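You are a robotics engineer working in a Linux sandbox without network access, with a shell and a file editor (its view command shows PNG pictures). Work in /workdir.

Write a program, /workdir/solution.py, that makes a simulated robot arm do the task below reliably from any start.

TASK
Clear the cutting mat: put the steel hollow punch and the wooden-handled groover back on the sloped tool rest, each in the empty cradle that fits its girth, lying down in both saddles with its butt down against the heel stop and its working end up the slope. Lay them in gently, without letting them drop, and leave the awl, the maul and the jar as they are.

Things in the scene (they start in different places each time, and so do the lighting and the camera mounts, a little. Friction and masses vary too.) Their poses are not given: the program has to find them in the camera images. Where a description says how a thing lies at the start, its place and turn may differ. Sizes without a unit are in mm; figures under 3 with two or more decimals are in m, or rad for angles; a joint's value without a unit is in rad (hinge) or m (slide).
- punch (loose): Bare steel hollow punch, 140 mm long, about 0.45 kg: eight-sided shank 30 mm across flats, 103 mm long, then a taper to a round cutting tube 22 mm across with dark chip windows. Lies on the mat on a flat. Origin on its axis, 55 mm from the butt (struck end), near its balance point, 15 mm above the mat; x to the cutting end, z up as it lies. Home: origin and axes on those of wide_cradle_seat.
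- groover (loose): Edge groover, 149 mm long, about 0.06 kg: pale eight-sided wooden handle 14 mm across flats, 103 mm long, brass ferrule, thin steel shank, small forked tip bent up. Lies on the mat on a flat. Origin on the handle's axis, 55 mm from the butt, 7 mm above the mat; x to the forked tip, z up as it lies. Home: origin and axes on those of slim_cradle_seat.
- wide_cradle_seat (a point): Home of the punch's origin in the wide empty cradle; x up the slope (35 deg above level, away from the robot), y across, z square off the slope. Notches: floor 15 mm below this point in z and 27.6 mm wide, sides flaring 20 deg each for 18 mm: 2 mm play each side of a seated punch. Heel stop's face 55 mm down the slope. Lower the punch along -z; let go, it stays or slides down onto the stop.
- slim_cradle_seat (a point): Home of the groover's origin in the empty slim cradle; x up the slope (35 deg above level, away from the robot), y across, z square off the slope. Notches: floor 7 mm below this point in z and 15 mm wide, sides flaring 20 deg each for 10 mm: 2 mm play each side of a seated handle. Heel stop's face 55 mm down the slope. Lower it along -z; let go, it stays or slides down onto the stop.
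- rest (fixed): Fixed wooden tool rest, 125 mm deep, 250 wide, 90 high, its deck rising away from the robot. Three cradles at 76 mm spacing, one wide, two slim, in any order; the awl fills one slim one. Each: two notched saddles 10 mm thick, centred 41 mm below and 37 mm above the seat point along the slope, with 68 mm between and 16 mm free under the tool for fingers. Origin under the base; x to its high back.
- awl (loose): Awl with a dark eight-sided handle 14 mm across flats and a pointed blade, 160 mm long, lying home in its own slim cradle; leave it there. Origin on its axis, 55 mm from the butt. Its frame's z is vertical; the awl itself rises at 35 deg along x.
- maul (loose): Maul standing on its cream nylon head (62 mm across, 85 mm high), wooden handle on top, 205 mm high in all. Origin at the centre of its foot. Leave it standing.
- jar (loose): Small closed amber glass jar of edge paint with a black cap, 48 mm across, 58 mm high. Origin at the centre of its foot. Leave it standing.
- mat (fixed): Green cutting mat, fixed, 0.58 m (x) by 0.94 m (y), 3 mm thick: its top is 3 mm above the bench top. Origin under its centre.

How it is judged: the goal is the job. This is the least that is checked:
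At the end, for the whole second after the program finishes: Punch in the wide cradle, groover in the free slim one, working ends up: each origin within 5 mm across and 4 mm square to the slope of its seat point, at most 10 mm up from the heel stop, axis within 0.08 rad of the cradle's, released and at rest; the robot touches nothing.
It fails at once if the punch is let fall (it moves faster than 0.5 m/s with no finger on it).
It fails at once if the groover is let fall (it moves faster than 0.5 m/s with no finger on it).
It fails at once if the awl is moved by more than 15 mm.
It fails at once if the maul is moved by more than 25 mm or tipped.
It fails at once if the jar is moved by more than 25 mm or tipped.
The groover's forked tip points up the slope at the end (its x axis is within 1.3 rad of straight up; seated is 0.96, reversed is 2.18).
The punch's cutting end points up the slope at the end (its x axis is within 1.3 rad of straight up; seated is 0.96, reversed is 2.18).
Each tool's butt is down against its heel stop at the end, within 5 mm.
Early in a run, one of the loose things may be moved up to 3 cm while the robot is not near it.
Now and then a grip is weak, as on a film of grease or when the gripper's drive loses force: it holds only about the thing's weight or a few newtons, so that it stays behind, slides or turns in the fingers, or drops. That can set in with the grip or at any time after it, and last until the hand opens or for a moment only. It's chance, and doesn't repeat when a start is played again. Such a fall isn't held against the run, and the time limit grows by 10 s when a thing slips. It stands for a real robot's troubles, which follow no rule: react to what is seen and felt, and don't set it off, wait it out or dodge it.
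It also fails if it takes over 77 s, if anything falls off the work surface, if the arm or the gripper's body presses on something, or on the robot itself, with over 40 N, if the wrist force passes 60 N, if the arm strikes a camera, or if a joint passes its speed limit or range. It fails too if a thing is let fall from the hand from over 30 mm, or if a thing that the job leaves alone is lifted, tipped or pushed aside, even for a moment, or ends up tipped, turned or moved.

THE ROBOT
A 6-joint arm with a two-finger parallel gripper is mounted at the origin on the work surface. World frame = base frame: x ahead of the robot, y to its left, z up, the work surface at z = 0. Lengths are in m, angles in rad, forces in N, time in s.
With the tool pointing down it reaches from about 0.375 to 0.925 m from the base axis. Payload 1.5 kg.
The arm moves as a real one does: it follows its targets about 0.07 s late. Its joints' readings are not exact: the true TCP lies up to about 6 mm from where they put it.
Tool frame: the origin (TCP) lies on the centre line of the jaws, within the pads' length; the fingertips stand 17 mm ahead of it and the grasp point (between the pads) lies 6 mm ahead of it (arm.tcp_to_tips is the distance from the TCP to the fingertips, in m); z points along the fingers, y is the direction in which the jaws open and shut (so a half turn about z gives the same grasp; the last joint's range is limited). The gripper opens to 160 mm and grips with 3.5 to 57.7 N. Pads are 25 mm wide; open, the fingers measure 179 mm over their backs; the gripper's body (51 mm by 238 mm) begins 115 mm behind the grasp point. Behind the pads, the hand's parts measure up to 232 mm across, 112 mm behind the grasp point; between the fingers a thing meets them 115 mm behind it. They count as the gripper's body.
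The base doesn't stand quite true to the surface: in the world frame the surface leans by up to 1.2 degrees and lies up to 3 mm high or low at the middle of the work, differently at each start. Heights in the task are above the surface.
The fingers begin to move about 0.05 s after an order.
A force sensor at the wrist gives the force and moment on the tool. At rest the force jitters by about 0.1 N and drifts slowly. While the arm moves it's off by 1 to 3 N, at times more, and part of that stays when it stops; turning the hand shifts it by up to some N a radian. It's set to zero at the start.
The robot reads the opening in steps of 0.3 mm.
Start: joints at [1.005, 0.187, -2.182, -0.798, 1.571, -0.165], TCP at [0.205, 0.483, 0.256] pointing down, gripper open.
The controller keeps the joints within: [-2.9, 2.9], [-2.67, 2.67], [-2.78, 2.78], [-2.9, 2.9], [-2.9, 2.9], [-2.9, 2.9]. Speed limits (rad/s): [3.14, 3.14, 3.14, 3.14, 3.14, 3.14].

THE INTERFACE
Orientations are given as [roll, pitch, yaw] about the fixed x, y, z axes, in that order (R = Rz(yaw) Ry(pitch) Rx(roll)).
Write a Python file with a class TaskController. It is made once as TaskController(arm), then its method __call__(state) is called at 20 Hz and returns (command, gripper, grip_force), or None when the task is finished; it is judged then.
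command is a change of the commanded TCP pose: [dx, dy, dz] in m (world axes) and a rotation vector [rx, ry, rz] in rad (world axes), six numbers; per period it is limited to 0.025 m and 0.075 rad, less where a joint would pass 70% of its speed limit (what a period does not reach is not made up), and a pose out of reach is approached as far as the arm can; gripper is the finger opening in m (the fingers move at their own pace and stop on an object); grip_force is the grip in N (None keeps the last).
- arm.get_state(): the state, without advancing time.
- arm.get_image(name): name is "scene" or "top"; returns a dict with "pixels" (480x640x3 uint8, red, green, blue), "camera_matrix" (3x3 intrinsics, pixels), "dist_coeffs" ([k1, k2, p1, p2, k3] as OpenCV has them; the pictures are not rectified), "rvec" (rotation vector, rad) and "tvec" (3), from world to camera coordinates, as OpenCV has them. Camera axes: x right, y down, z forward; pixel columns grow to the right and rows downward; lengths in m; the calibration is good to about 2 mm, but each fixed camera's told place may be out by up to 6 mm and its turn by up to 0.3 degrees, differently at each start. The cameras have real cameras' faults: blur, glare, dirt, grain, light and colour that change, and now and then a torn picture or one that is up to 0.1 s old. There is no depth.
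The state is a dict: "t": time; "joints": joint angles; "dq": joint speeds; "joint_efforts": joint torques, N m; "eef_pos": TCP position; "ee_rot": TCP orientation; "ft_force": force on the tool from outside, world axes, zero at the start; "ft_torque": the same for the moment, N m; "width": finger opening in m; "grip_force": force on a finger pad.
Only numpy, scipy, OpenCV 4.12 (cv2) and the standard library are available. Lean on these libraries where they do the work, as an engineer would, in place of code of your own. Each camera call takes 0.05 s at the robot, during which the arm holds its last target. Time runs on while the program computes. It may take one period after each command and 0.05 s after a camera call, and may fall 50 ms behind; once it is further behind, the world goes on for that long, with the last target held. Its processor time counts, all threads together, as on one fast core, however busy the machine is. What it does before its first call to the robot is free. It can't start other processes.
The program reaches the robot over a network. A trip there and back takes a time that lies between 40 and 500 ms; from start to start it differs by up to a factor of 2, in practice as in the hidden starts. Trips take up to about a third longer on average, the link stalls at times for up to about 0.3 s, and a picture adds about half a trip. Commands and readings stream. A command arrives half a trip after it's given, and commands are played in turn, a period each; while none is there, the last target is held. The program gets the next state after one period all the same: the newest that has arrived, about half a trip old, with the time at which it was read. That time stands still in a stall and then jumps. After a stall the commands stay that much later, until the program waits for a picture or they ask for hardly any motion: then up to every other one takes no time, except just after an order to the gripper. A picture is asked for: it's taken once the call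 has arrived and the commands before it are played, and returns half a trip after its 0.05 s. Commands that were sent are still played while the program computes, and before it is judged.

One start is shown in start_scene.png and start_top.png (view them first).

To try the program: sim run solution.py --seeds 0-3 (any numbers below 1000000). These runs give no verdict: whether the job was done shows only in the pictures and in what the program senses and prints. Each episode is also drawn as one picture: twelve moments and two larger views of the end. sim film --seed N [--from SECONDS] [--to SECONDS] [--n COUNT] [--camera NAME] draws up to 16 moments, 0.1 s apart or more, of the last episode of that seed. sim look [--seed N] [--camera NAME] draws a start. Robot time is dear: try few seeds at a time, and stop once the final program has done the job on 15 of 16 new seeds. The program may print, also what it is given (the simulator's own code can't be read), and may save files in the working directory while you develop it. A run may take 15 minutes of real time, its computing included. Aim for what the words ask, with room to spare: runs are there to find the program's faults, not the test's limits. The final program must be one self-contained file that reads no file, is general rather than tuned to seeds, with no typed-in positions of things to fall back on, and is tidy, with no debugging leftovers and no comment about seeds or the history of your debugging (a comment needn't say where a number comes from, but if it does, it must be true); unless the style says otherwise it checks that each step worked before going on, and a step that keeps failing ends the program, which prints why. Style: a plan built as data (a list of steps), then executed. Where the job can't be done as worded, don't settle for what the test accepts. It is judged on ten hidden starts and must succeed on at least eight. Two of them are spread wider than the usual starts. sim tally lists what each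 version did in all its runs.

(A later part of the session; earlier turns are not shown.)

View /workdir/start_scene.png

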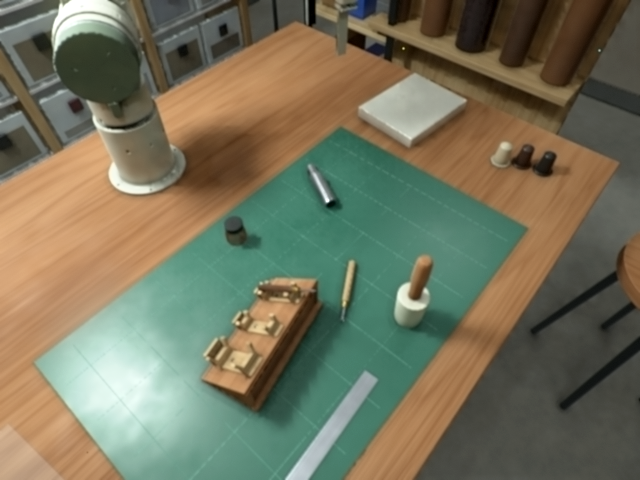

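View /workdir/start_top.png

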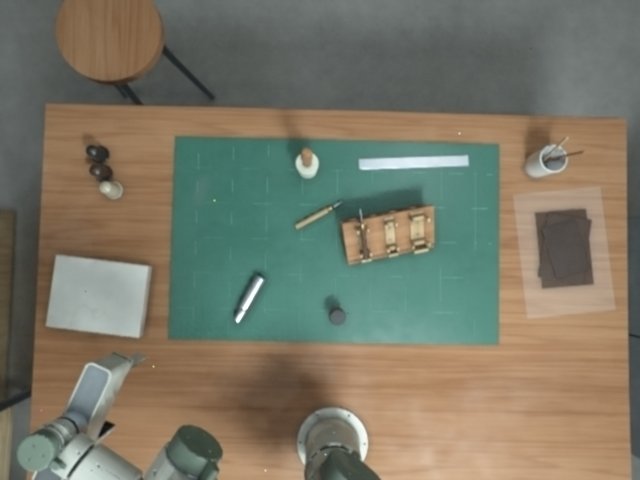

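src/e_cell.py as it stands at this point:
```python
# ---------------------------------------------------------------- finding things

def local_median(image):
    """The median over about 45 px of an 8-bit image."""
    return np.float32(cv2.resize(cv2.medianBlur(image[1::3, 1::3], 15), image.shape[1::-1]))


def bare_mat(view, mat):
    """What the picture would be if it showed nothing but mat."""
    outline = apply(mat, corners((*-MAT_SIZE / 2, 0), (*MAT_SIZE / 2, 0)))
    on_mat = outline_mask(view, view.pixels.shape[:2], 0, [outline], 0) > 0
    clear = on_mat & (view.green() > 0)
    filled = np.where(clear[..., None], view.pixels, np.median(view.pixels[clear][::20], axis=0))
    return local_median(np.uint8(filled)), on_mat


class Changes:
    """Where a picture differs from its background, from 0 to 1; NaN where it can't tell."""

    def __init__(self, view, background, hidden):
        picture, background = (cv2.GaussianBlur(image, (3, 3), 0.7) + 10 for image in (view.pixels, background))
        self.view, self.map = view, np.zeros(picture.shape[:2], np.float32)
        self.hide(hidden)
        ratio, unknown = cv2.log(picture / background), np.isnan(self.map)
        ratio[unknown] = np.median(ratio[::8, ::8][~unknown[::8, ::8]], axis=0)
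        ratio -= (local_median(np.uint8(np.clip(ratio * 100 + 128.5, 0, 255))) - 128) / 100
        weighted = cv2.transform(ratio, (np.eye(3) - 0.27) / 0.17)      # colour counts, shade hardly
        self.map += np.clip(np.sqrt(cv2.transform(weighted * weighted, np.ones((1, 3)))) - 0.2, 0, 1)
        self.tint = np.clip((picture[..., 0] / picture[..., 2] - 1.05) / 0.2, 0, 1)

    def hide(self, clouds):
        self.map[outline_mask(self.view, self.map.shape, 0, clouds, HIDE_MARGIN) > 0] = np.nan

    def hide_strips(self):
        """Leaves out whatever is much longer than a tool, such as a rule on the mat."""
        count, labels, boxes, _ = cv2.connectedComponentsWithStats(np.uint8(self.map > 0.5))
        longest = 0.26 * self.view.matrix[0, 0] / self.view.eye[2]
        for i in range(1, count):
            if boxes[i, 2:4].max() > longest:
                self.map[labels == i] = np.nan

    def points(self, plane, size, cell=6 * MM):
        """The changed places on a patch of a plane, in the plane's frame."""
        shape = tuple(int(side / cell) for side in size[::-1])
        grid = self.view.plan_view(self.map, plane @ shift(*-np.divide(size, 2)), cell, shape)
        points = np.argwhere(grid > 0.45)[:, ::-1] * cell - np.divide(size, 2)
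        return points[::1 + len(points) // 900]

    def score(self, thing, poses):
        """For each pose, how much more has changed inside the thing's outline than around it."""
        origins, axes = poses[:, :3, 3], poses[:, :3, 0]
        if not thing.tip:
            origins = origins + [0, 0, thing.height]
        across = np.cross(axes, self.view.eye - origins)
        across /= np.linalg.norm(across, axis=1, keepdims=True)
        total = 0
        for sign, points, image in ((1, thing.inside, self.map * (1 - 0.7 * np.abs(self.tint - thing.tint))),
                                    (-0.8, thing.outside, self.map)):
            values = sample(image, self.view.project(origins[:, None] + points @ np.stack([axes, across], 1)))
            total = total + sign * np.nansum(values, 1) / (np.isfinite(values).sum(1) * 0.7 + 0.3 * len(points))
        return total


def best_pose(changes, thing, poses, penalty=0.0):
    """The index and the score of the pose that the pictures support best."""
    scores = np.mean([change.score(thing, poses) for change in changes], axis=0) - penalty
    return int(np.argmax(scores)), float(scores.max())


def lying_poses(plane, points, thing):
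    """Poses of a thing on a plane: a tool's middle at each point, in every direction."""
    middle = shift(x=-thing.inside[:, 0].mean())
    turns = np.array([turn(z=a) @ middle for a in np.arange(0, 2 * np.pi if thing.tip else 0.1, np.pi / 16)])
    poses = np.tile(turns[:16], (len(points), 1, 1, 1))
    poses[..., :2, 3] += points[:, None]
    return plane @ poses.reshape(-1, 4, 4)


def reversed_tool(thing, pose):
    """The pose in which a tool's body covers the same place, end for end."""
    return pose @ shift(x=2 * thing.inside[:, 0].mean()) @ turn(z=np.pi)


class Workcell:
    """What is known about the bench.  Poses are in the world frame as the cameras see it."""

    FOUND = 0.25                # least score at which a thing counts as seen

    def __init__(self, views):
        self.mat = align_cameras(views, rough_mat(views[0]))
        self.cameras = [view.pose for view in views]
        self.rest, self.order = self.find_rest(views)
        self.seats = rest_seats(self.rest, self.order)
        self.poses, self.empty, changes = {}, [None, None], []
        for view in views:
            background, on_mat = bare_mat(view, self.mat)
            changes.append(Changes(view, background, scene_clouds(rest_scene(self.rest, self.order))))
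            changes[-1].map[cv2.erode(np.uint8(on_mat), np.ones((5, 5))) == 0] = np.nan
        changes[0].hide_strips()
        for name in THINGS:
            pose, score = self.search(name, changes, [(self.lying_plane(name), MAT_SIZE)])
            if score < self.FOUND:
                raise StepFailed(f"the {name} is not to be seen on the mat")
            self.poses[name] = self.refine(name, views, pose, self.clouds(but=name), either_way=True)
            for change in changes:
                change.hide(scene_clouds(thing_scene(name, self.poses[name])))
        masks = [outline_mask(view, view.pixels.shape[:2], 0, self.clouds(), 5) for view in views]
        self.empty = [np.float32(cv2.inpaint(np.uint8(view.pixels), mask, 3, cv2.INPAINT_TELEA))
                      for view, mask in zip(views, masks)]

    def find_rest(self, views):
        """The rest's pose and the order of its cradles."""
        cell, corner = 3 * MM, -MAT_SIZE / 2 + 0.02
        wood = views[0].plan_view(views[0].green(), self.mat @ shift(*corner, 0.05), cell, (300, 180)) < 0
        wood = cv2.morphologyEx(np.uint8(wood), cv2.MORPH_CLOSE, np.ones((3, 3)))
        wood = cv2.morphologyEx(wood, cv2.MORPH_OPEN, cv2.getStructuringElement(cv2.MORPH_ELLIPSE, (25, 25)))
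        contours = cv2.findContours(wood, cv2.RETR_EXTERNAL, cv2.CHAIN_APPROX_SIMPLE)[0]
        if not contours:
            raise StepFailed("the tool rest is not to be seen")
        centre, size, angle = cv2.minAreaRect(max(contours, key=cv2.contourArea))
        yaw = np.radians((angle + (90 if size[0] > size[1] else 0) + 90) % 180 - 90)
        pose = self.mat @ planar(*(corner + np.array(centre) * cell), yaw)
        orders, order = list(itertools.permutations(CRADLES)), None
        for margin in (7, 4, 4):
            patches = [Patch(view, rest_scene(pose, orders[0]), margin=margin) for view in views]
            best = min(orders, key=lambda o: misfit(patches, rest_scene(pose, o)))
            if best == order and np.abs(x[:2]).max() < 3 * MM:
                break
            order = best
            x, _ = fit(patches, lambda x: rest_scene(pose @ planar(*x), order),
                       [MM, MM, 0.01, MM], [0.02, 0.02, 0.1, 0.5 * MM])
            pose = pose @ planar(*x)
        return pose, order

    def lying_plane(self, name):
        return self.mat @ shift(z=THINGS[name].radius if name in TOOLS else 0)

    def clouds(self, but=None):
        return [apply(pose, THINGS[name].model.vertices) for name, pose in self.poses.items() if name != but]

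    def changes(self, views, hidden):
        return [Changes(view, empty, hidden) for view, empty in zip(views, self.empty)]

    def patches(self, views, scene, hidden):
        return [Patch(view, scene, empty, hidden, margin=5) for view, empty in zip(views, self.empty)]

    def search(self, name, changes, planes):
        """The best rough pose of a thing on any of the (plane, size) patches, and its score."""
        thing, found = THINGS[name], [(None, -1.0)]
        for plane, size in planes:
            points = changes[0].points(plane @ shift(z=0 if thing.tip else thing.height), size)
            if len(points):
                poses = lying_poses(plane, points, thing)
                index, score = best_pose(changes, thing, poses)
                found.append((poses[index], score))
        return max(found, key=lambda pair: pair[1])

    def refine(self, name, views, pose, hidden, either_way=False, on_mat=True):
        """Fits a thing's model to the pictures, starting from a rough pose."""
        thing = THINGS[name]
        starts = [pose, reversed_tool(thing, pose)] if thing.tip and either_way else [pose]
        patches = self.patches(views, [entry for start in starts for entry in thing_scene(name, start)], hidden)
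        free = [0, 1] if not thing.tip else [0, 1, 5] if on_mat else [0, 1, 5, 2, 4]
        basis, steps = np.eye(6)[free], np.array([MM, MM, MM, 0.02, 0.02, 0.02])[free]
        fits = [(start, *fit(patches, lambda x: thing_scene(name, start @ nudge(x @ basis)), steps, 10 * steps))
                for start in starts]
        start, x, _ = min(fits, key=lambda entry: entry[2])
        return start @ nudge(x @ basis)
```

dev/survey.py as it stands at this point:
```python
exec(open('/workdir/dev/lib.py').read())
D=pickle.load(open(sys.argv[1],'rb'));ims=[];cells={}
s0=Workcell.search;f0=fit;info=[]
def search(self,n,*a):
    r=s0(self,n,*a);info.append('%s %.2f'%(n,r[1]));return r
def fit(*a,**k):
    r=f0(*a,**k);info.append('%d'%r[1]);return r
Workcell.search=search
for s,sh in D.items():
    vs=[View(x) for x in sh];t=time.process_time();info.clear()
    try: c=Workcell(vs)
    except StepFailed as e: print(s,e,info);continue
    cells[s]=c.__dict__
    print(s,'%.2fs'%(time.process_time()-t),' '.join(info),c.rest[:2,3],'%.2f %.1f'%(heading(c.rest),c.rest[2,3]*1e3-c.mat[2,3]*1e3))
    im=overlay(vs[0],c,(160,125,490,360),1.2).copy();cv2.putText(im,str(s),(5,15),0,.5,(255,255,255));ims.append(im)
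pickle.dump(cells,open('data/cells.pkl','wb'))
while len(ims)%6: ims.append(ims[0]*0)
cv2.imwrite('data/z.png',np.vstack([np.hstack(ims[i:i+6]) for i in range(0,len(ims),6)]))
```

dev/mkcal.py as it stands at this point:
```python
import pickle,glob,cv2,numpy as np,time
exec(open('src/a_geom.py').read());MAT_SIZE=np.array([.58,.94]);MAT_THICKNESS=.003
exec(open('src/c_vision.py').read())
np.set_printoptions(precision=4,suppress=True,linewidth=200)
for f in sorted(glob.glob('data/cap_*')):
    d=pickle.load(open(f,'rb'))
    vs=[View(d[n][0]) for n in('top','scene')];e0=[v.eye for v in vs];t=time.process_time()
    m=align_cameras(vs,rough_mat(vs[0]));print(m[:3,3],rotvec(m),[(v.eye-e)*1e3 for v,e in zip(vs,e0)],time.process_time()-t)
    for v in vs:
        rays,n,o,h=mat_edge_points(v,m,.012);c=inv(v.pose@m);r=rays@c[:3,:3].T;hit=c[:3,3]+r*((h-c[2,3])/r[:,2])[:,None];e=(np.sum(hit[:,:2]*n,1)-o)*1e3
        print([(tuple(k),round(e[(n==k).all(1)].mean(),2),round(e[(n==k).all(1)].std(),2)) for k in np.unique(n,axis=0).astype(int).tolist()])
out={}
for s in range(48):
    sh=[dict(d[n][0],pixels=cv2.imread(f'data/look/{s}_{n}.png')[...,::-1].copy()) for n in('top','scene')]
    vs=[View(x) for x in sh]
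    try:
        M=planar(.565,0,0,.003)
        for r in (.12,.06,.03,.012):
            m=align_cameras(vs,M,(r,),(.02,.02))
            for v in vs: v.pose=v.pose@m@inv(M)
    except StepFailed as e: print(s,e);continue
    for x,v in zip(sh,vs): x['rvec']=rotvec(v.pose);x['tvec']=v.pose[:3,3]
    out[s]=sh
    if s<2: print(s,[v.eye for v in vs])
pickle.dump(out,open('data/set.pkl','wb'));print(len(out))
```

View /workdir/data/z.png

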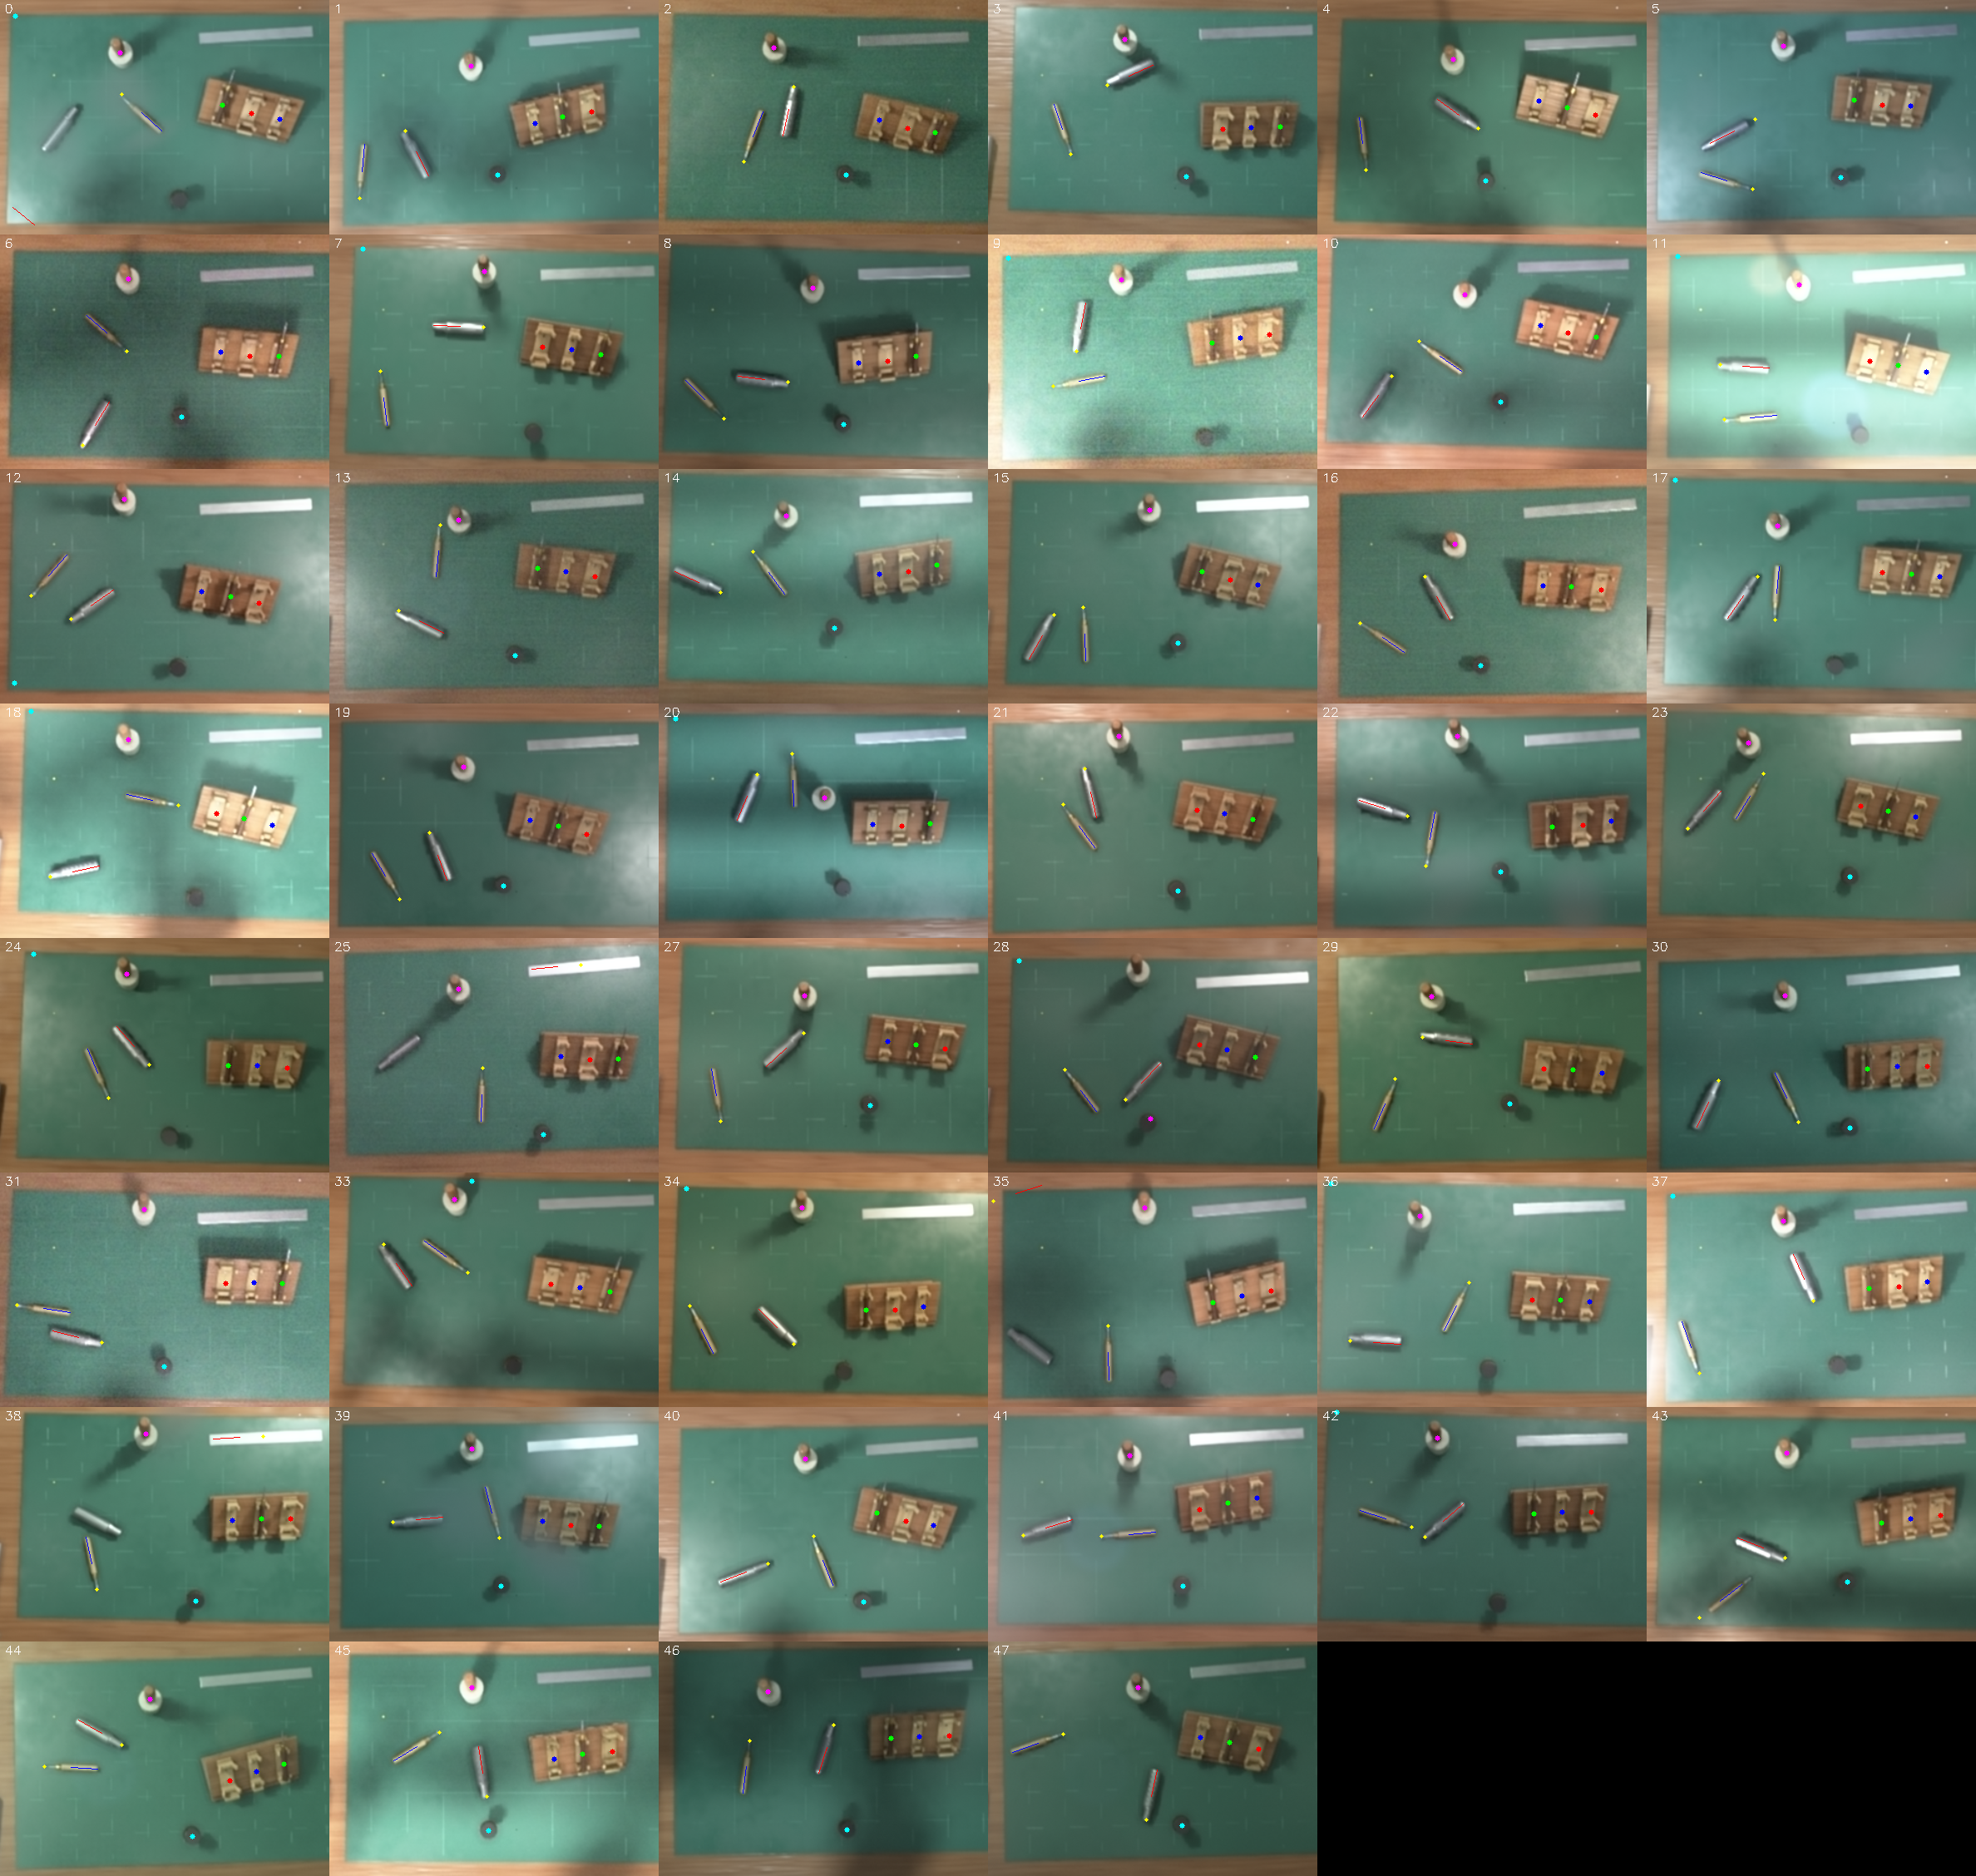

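```bash
cd /workdir; python3 - <<'E'
s=open('src/e_cell.py').read()
a=s.index("def local_median");b=s.index("        weighted = cv2.tr")
s=s[:a]+'''def local_median(image, known):
    """The median over about 45 px of an image in 0..255, with unknown pixels filled from nearby."""
    small, weight = np.float32(image[1::3, 1::3]), np.float32(known[1::3, 1::3])
    reach = cv2.blur(weight, (21, 21))[..., None]
    typical = np.median(small[weight > 0][::10], axis=0)
    nearby = (cv2.blur(small * weight[..., None], (21, 21)) + 1e-3 * typical) / (reach + 1e-3)
    filled = np.uint8(np.clip(np.where(weight[..., None] > 0, small, nearby) + 0.5, 0, 255))
    return np.float32(cv2.resize(cv2.medianBlur(filled, 15), image.shape[1::-1]))


def mask_of(view, clouds, margin=HIDE_MARGIN):
    return outline_mask(view, view.pixels.shape[:2], 0, clouds, margin) > 0


class Changes:
    """Where a picture differs from its background, from 0 to 1; NaN where it is `unknown`."""

    def __init__(self, view, background, unknown):
        picture, background = (cv2.GaussianBlur(image, (3, 3), 0.7) + 10 for image in (view.pixels, background))
        self.view, self.map = view, np.where(unknown, np.float32(np.nan), np.float32(0))
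        ratio = cv2.log(picture / background)
        plain = ~unknown & (np.abs(ratio[..., 0] - ratio[..., 1]) < 0.25)
        ratio -= (local_median(ratio * 100 + 128, plain) - 128) / 100
'''+s[b:]
s=s.replace("self.map[outline_mask(self.view, self.map.shape, 0, clouds, HIDE_MARGIN) > 0] = np.nan","self.map[mask_of(self.view, clouds)] = np.nan")
a=s.index("            background, on_mat = bare");b=s.index("        changes[0].hide_strips")
s=s[:a]+'''            unknown = ~mask_of(view, [inner_mat], 0) | mask_of(view, scene_clouds(rest_scene(self.rest, self.order)))
            bare_mat = local_median(view.pixels, ~unknown & (view.green() > 5))
            changes.append(Changes(view, bare_mat, unknown))
'''+s[b:]
s=s.replace("        for view in views:\n            unknown","        inner_mat = apply(self.mat, corners((*(0.008 - MAT_SIZE / 2), 0), (*(MAT_SIZE / 2 - 0.008), 0)))\n        for view in views:\n            unknown")
s=s.replace("Changes(view, empty, hidden) for","Changes(view, empty, mask_of(view, hidden)) for")
s=s.replace('''        masks = [outline_mask(view, view.pixels.shape[:2], 0, self.clouds(), 5) for view in views]
''','''        masks = [np.uint8(mask_of(view, self.clouds(), 5)) for view in views]
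''')
open('src/e_cell.py','w').write(s)
E
cat > dev/diag.py <<'E'
exec(open('/workdir/dev/lib.py').read())
D=pickle.load(open('data/set.pkl','rb'));rows=[];maps=[]
f0=fit;h0=Changes.hide_strips
def hs(self):
    h0(self);maps.append(np.uint8(np.nan_to_num(self.map,nan=.3)*255)[120:360,160:520])
Changes.hide_strips=hs
def fit(p,so,*a,**k):
    r=f0(p,so,*a,**k)
    if so(r[0])[0][0] is THINGS[name].model: print(s,r[0]*1e3,r[1],[q.explain(so(r[0])) for q in p]);row.extend(show(q,so(r[0]),230) for q in p)
    return r
for a in sys.argv[1:]:
    s,name=a.split(':');s=int(s);row=[]
    try: Workcell([View(x) for x in D[s]])
    except StepFailed as e: print(e)
    while len(row)<4: row.append(np.zeros((230,460,3),np.uint8))
    rows.append(np.hstack(row+[cv2.cvtColor(cv2.resize(maps[-1],(345,230)),cv2.COLOR_GRAY2BGR)]))
cv2.imwrite('data/z.png',np.vstack(rows))
E
export OPENBLAS_NUM_THREADS=1; python3 dev/diag.py 5:punch 43:groover 26:groover 32:groover 21:groover 18:punch 38:punch
```

View /workdir/data/z.png

```text
5 [  4.41   1.39 -88.7 ] 5193.210017376224 [2245.39453125, 2944.528564453125]
5 [  9.39   0.01 -98.72] 4739.751360957982 [2449.123046875, 2281.63232421875]
43 [-2.42 -1.11 89.22] 3298.930327606946 [1692.931640625, 1603.84033203125]
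43 [ 4.33  0.31 81.29] 3322.1021075342555 [1700.1065673828125, 1619.1636962890625]
the groover is not to be seen on the mat
the groover is not to be seen on the mat
21 [ 3.09  1.08 33.4 ] 2811.4329048050536 [1976.39794921875, 833.9553833007812]
21 [-3.02 -2.07 37.03] 3057.7978200269313 [2048.9951171875, 1007.456298828125]
18 [-6.17  1.41 36.39] 5973.39824205478 [2780.57666015625, 3189.35546875]
18 [ 6.63 -1.66 66.84] 6003.864006061142 [2954.435791015625, 3044.7958984375]
38 [ -3.52  -3.41 -44.08] 5635.309777048483 [3742.0322265625, 1890.963134765625]
38 [  1.96   2.72 -73.68] 5053.909191911011 [3741.2265625, 1310.6962890625]
```

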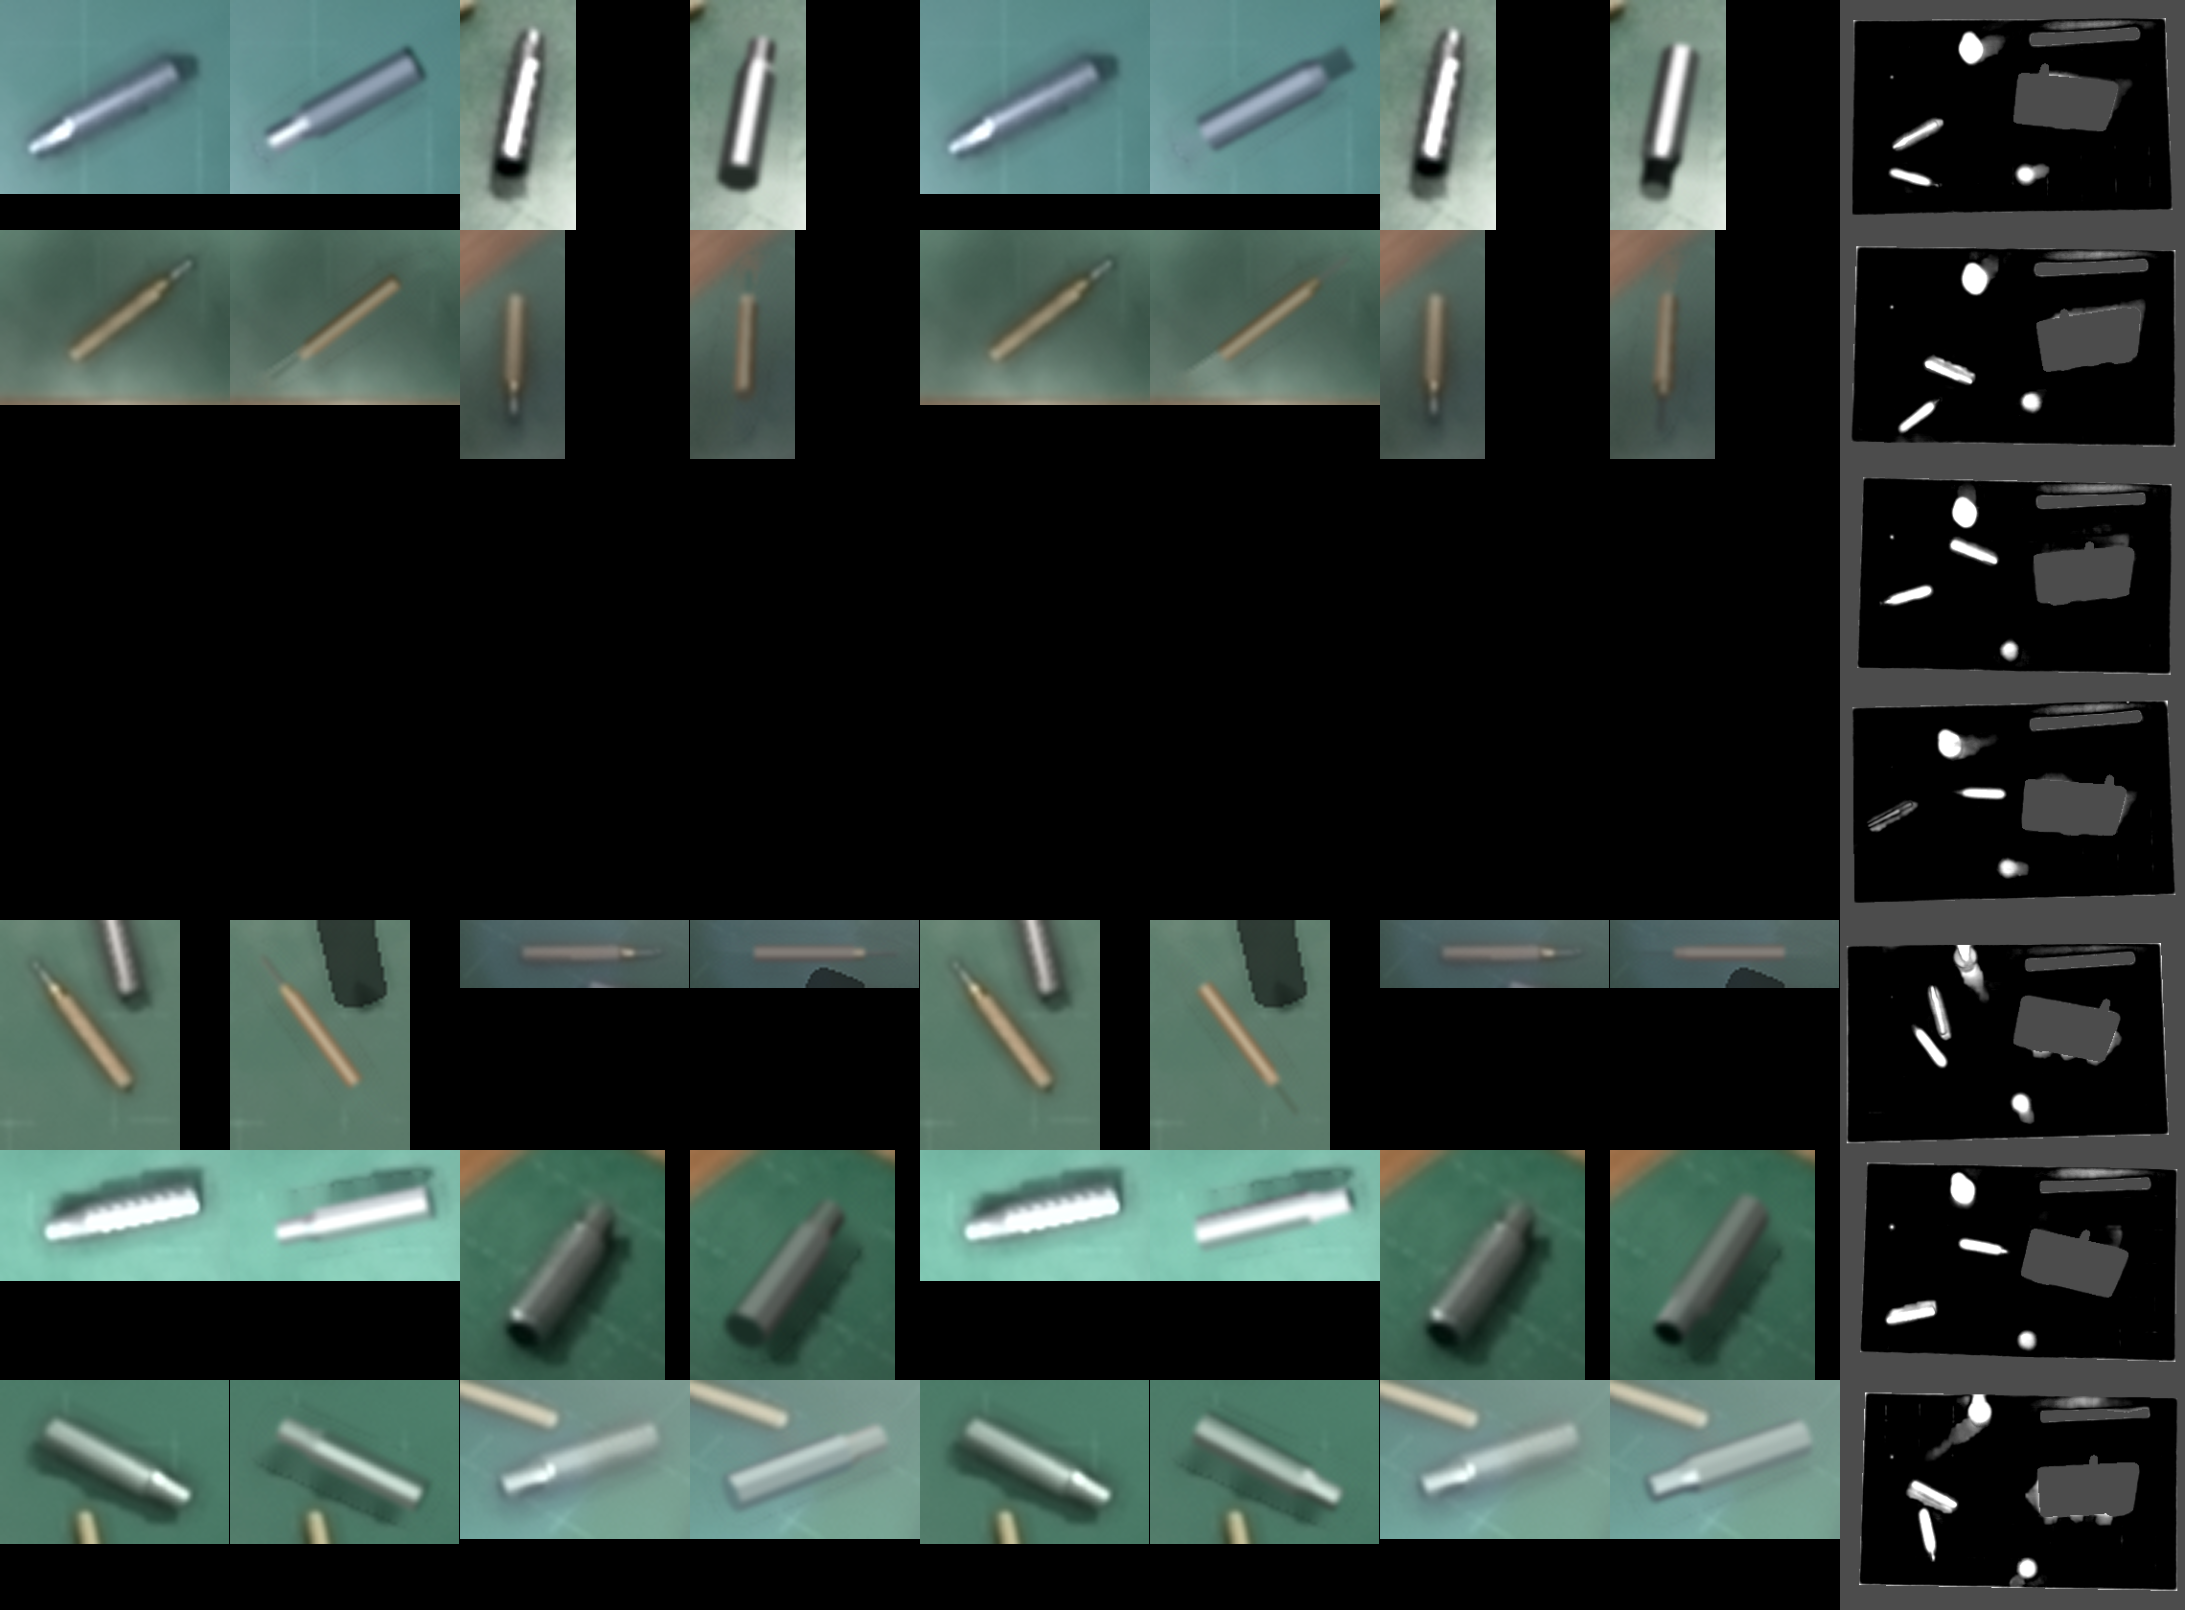

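```bash
cd /workdir; cat > dev/blur.py <<'E'
exec(open('/workdir/dev/lib.py').read())
from scipy.special import erf
D=pickle.load(open('data/set.pkl','rb'));mat=planar(.565,0,0,.003)
for s in (0,1,3,5,7,11,18,21,26,38,43):
  out=[]
  for x in D[s]:
    v=View(x);al=np.linspace(-.2,.2,100);st=np.linspace(-.025,.025,51)
    P=np.stack(np.broadcast_arrays(al[:,None],.47+st[None],0*st[None]),-1) if x is D[s][0] else np.stack(np.broadcast_arrays(-.29-st[None],al[:,None]-.2,0*st[None]),-1)
    uv=v.project(apply(mat,P));t=uv[-1,25]-uv[0,25];n=np.array([-t[1],t[0]])/np.linalg.norm(t);d=(uv[50]-uv[50,25])@n;d*=np.sign(d[-1])
    Y=v.pixels@np.float32([.299,.587,.114])
    for nm,im in(('Y',Y),('Cr',v.pixels[...,0]-Y)):
        p=np.nanmean(sample(im,uv),0);r=least_squares(lambda a:a[0]+a[1]*erf((d-a[2])/a[3]/1.414)-p,[p.mean(),(p[-1]-p[0])/2,0,1]).x
        out.append('%s amp %.0f off %.2f sig %.2f'%(nm,*r[1:]))
        if s==1: print(d[10:42:2],p[10:42:2])
  print(s,out)
E
python3 dev/blur.py
```

```text
0 ['Y amp 8 off 1.41 sig 1.05', 'Cr amp 32 off -0.04 sig 2.82', 'Y amp 7 off 0.33 sig 0.98', 'Cr amp 24 off -0.01 sig 2.90']
[-5.32 -4.61 -3.9  -3.19 -2.48 -1.77 -1.06 -0.35  0.35  1.06  1.77  2.48  3.19  3.9   4.61  5.32] [133.68 134.04 134.35 134.58 134.62 134.97 136.23 139.67 144.7  149.86 153.82 156.28 157.6  158.16 158.63 159.15]
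[-5.32 -4.61 -3.9  -3.19 -2.48 -1.77 -1.06 -0.35  0.35  1.06  1.77  2.48  3.19  3.9   4.61  5.32] [-33.37 -32.   -30.02 -27.12 -23.24 -18.42 -12.78  -6.51  -0.12   6.07  11.74  16.49  20.31  23.28  25.36  26.74]
[-5.75 -4.98 -4.21 -3.44 -2.67 -1.91 -1.14 -0.38  0.38  1.14  1.9   2.66  3.41  4.17  4.92  5.68] [89.42 88.99 88.59 88.18 87.69 87.57 88.63 90.53 92.15 92.99 93.63 94.07 93.77 92.76 91.76 91.28]
[-5.75 -4.98 -4.21 -3.44 -2.67 -1.91 -1.14 -0.38  0.38  1.14  1.9   2.66  3.41  4.17  4.92  5.68] [-24.42 -23.54 -22.16 -20.05 -17.2  -13.67  -9.35  -4.56   0.37   5.08   9.31  12.89  15.67  17.67  19.02  19.92]
1 ['Y amp 13 off 0.65 sig 1.61', 'Cr amp 32 off 0.03 sig 2.79', 'Y amp 2 off -0.18 sig 0.41', 'Cr amp 23 off -0.03 sig 2.86']
3 ['Y amp 11 off 0.94 sig 1.12', 'Cr amp 26 off -0.01 sig 2.82', 'Y amp 11 off 0.75 sig 1.62', 'Cr amp 32 off 0.04 sig 2.84']
5 ['Y amp 7 off 2.31 sig 1.32', 'Cr amp 22 off -0.07 sig 2.79', 'Y amp 7 off 0.14 sig 0.91', 'Cr amp 26 off 0.01 sig 2.89']
7 ['Y amp 8 off 1.06 sig 1.01', 'Cr amp 28 off -0.04 sig 2.82', 'Y amp 11 off 0.77 sig 2.04', 'Cr amp 22 off 0.12 sig 2.80']
11 ['Y amp 9 off 1.00 sig 0.69', 'Cr amp 31 off -0.01 sig 2.83', 'Y amp -8 off -0.93 sig 0.66', 'Cr amp 27 off 0.09 sig 2.82']
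18 ['Y amp 18 off 0.72 sig 0.98', 'Cr amp 38 off 0.03 sig 2.75', 'Y amp -10 off -1.10 sig 0.67', 'Cr amp 16 off 0.15 sig 2.80']
21 ['Y amp 14 off 0.64 sig 1.04', 'Cr amp 32 off -0.03 sig 2.86', 'Y amp 8 off 0.73 sig 1.46', 'Cr amp 19 off 0.02 sig 2.88']
26 ['Y amp 10 off 0.94 sig 0.93', 'Cr amp 24 off -0.01 sig 2.84', 'Y amp -13 off -2.06 sig 2.62', 'Cr amp 21 off 0.02 sig 2.83']
38 ['Y amp 10 off 1.44 sig 0.87', 'Cr amp 29 off 0.01 sig 2.86', 'Y amp 14 off 0.87 sig 1.41', 'Cr amp 33 off 0.10 sig 2.82']
43 ['Y amp 12 off 0.82 sig 1.19', 'Cr amp 30 off -0.01 sig 2.83', 'Y amp 6 off 0.38 sig 2.05', 'Cr amp 18 off 0.04 sig 2.86']
```

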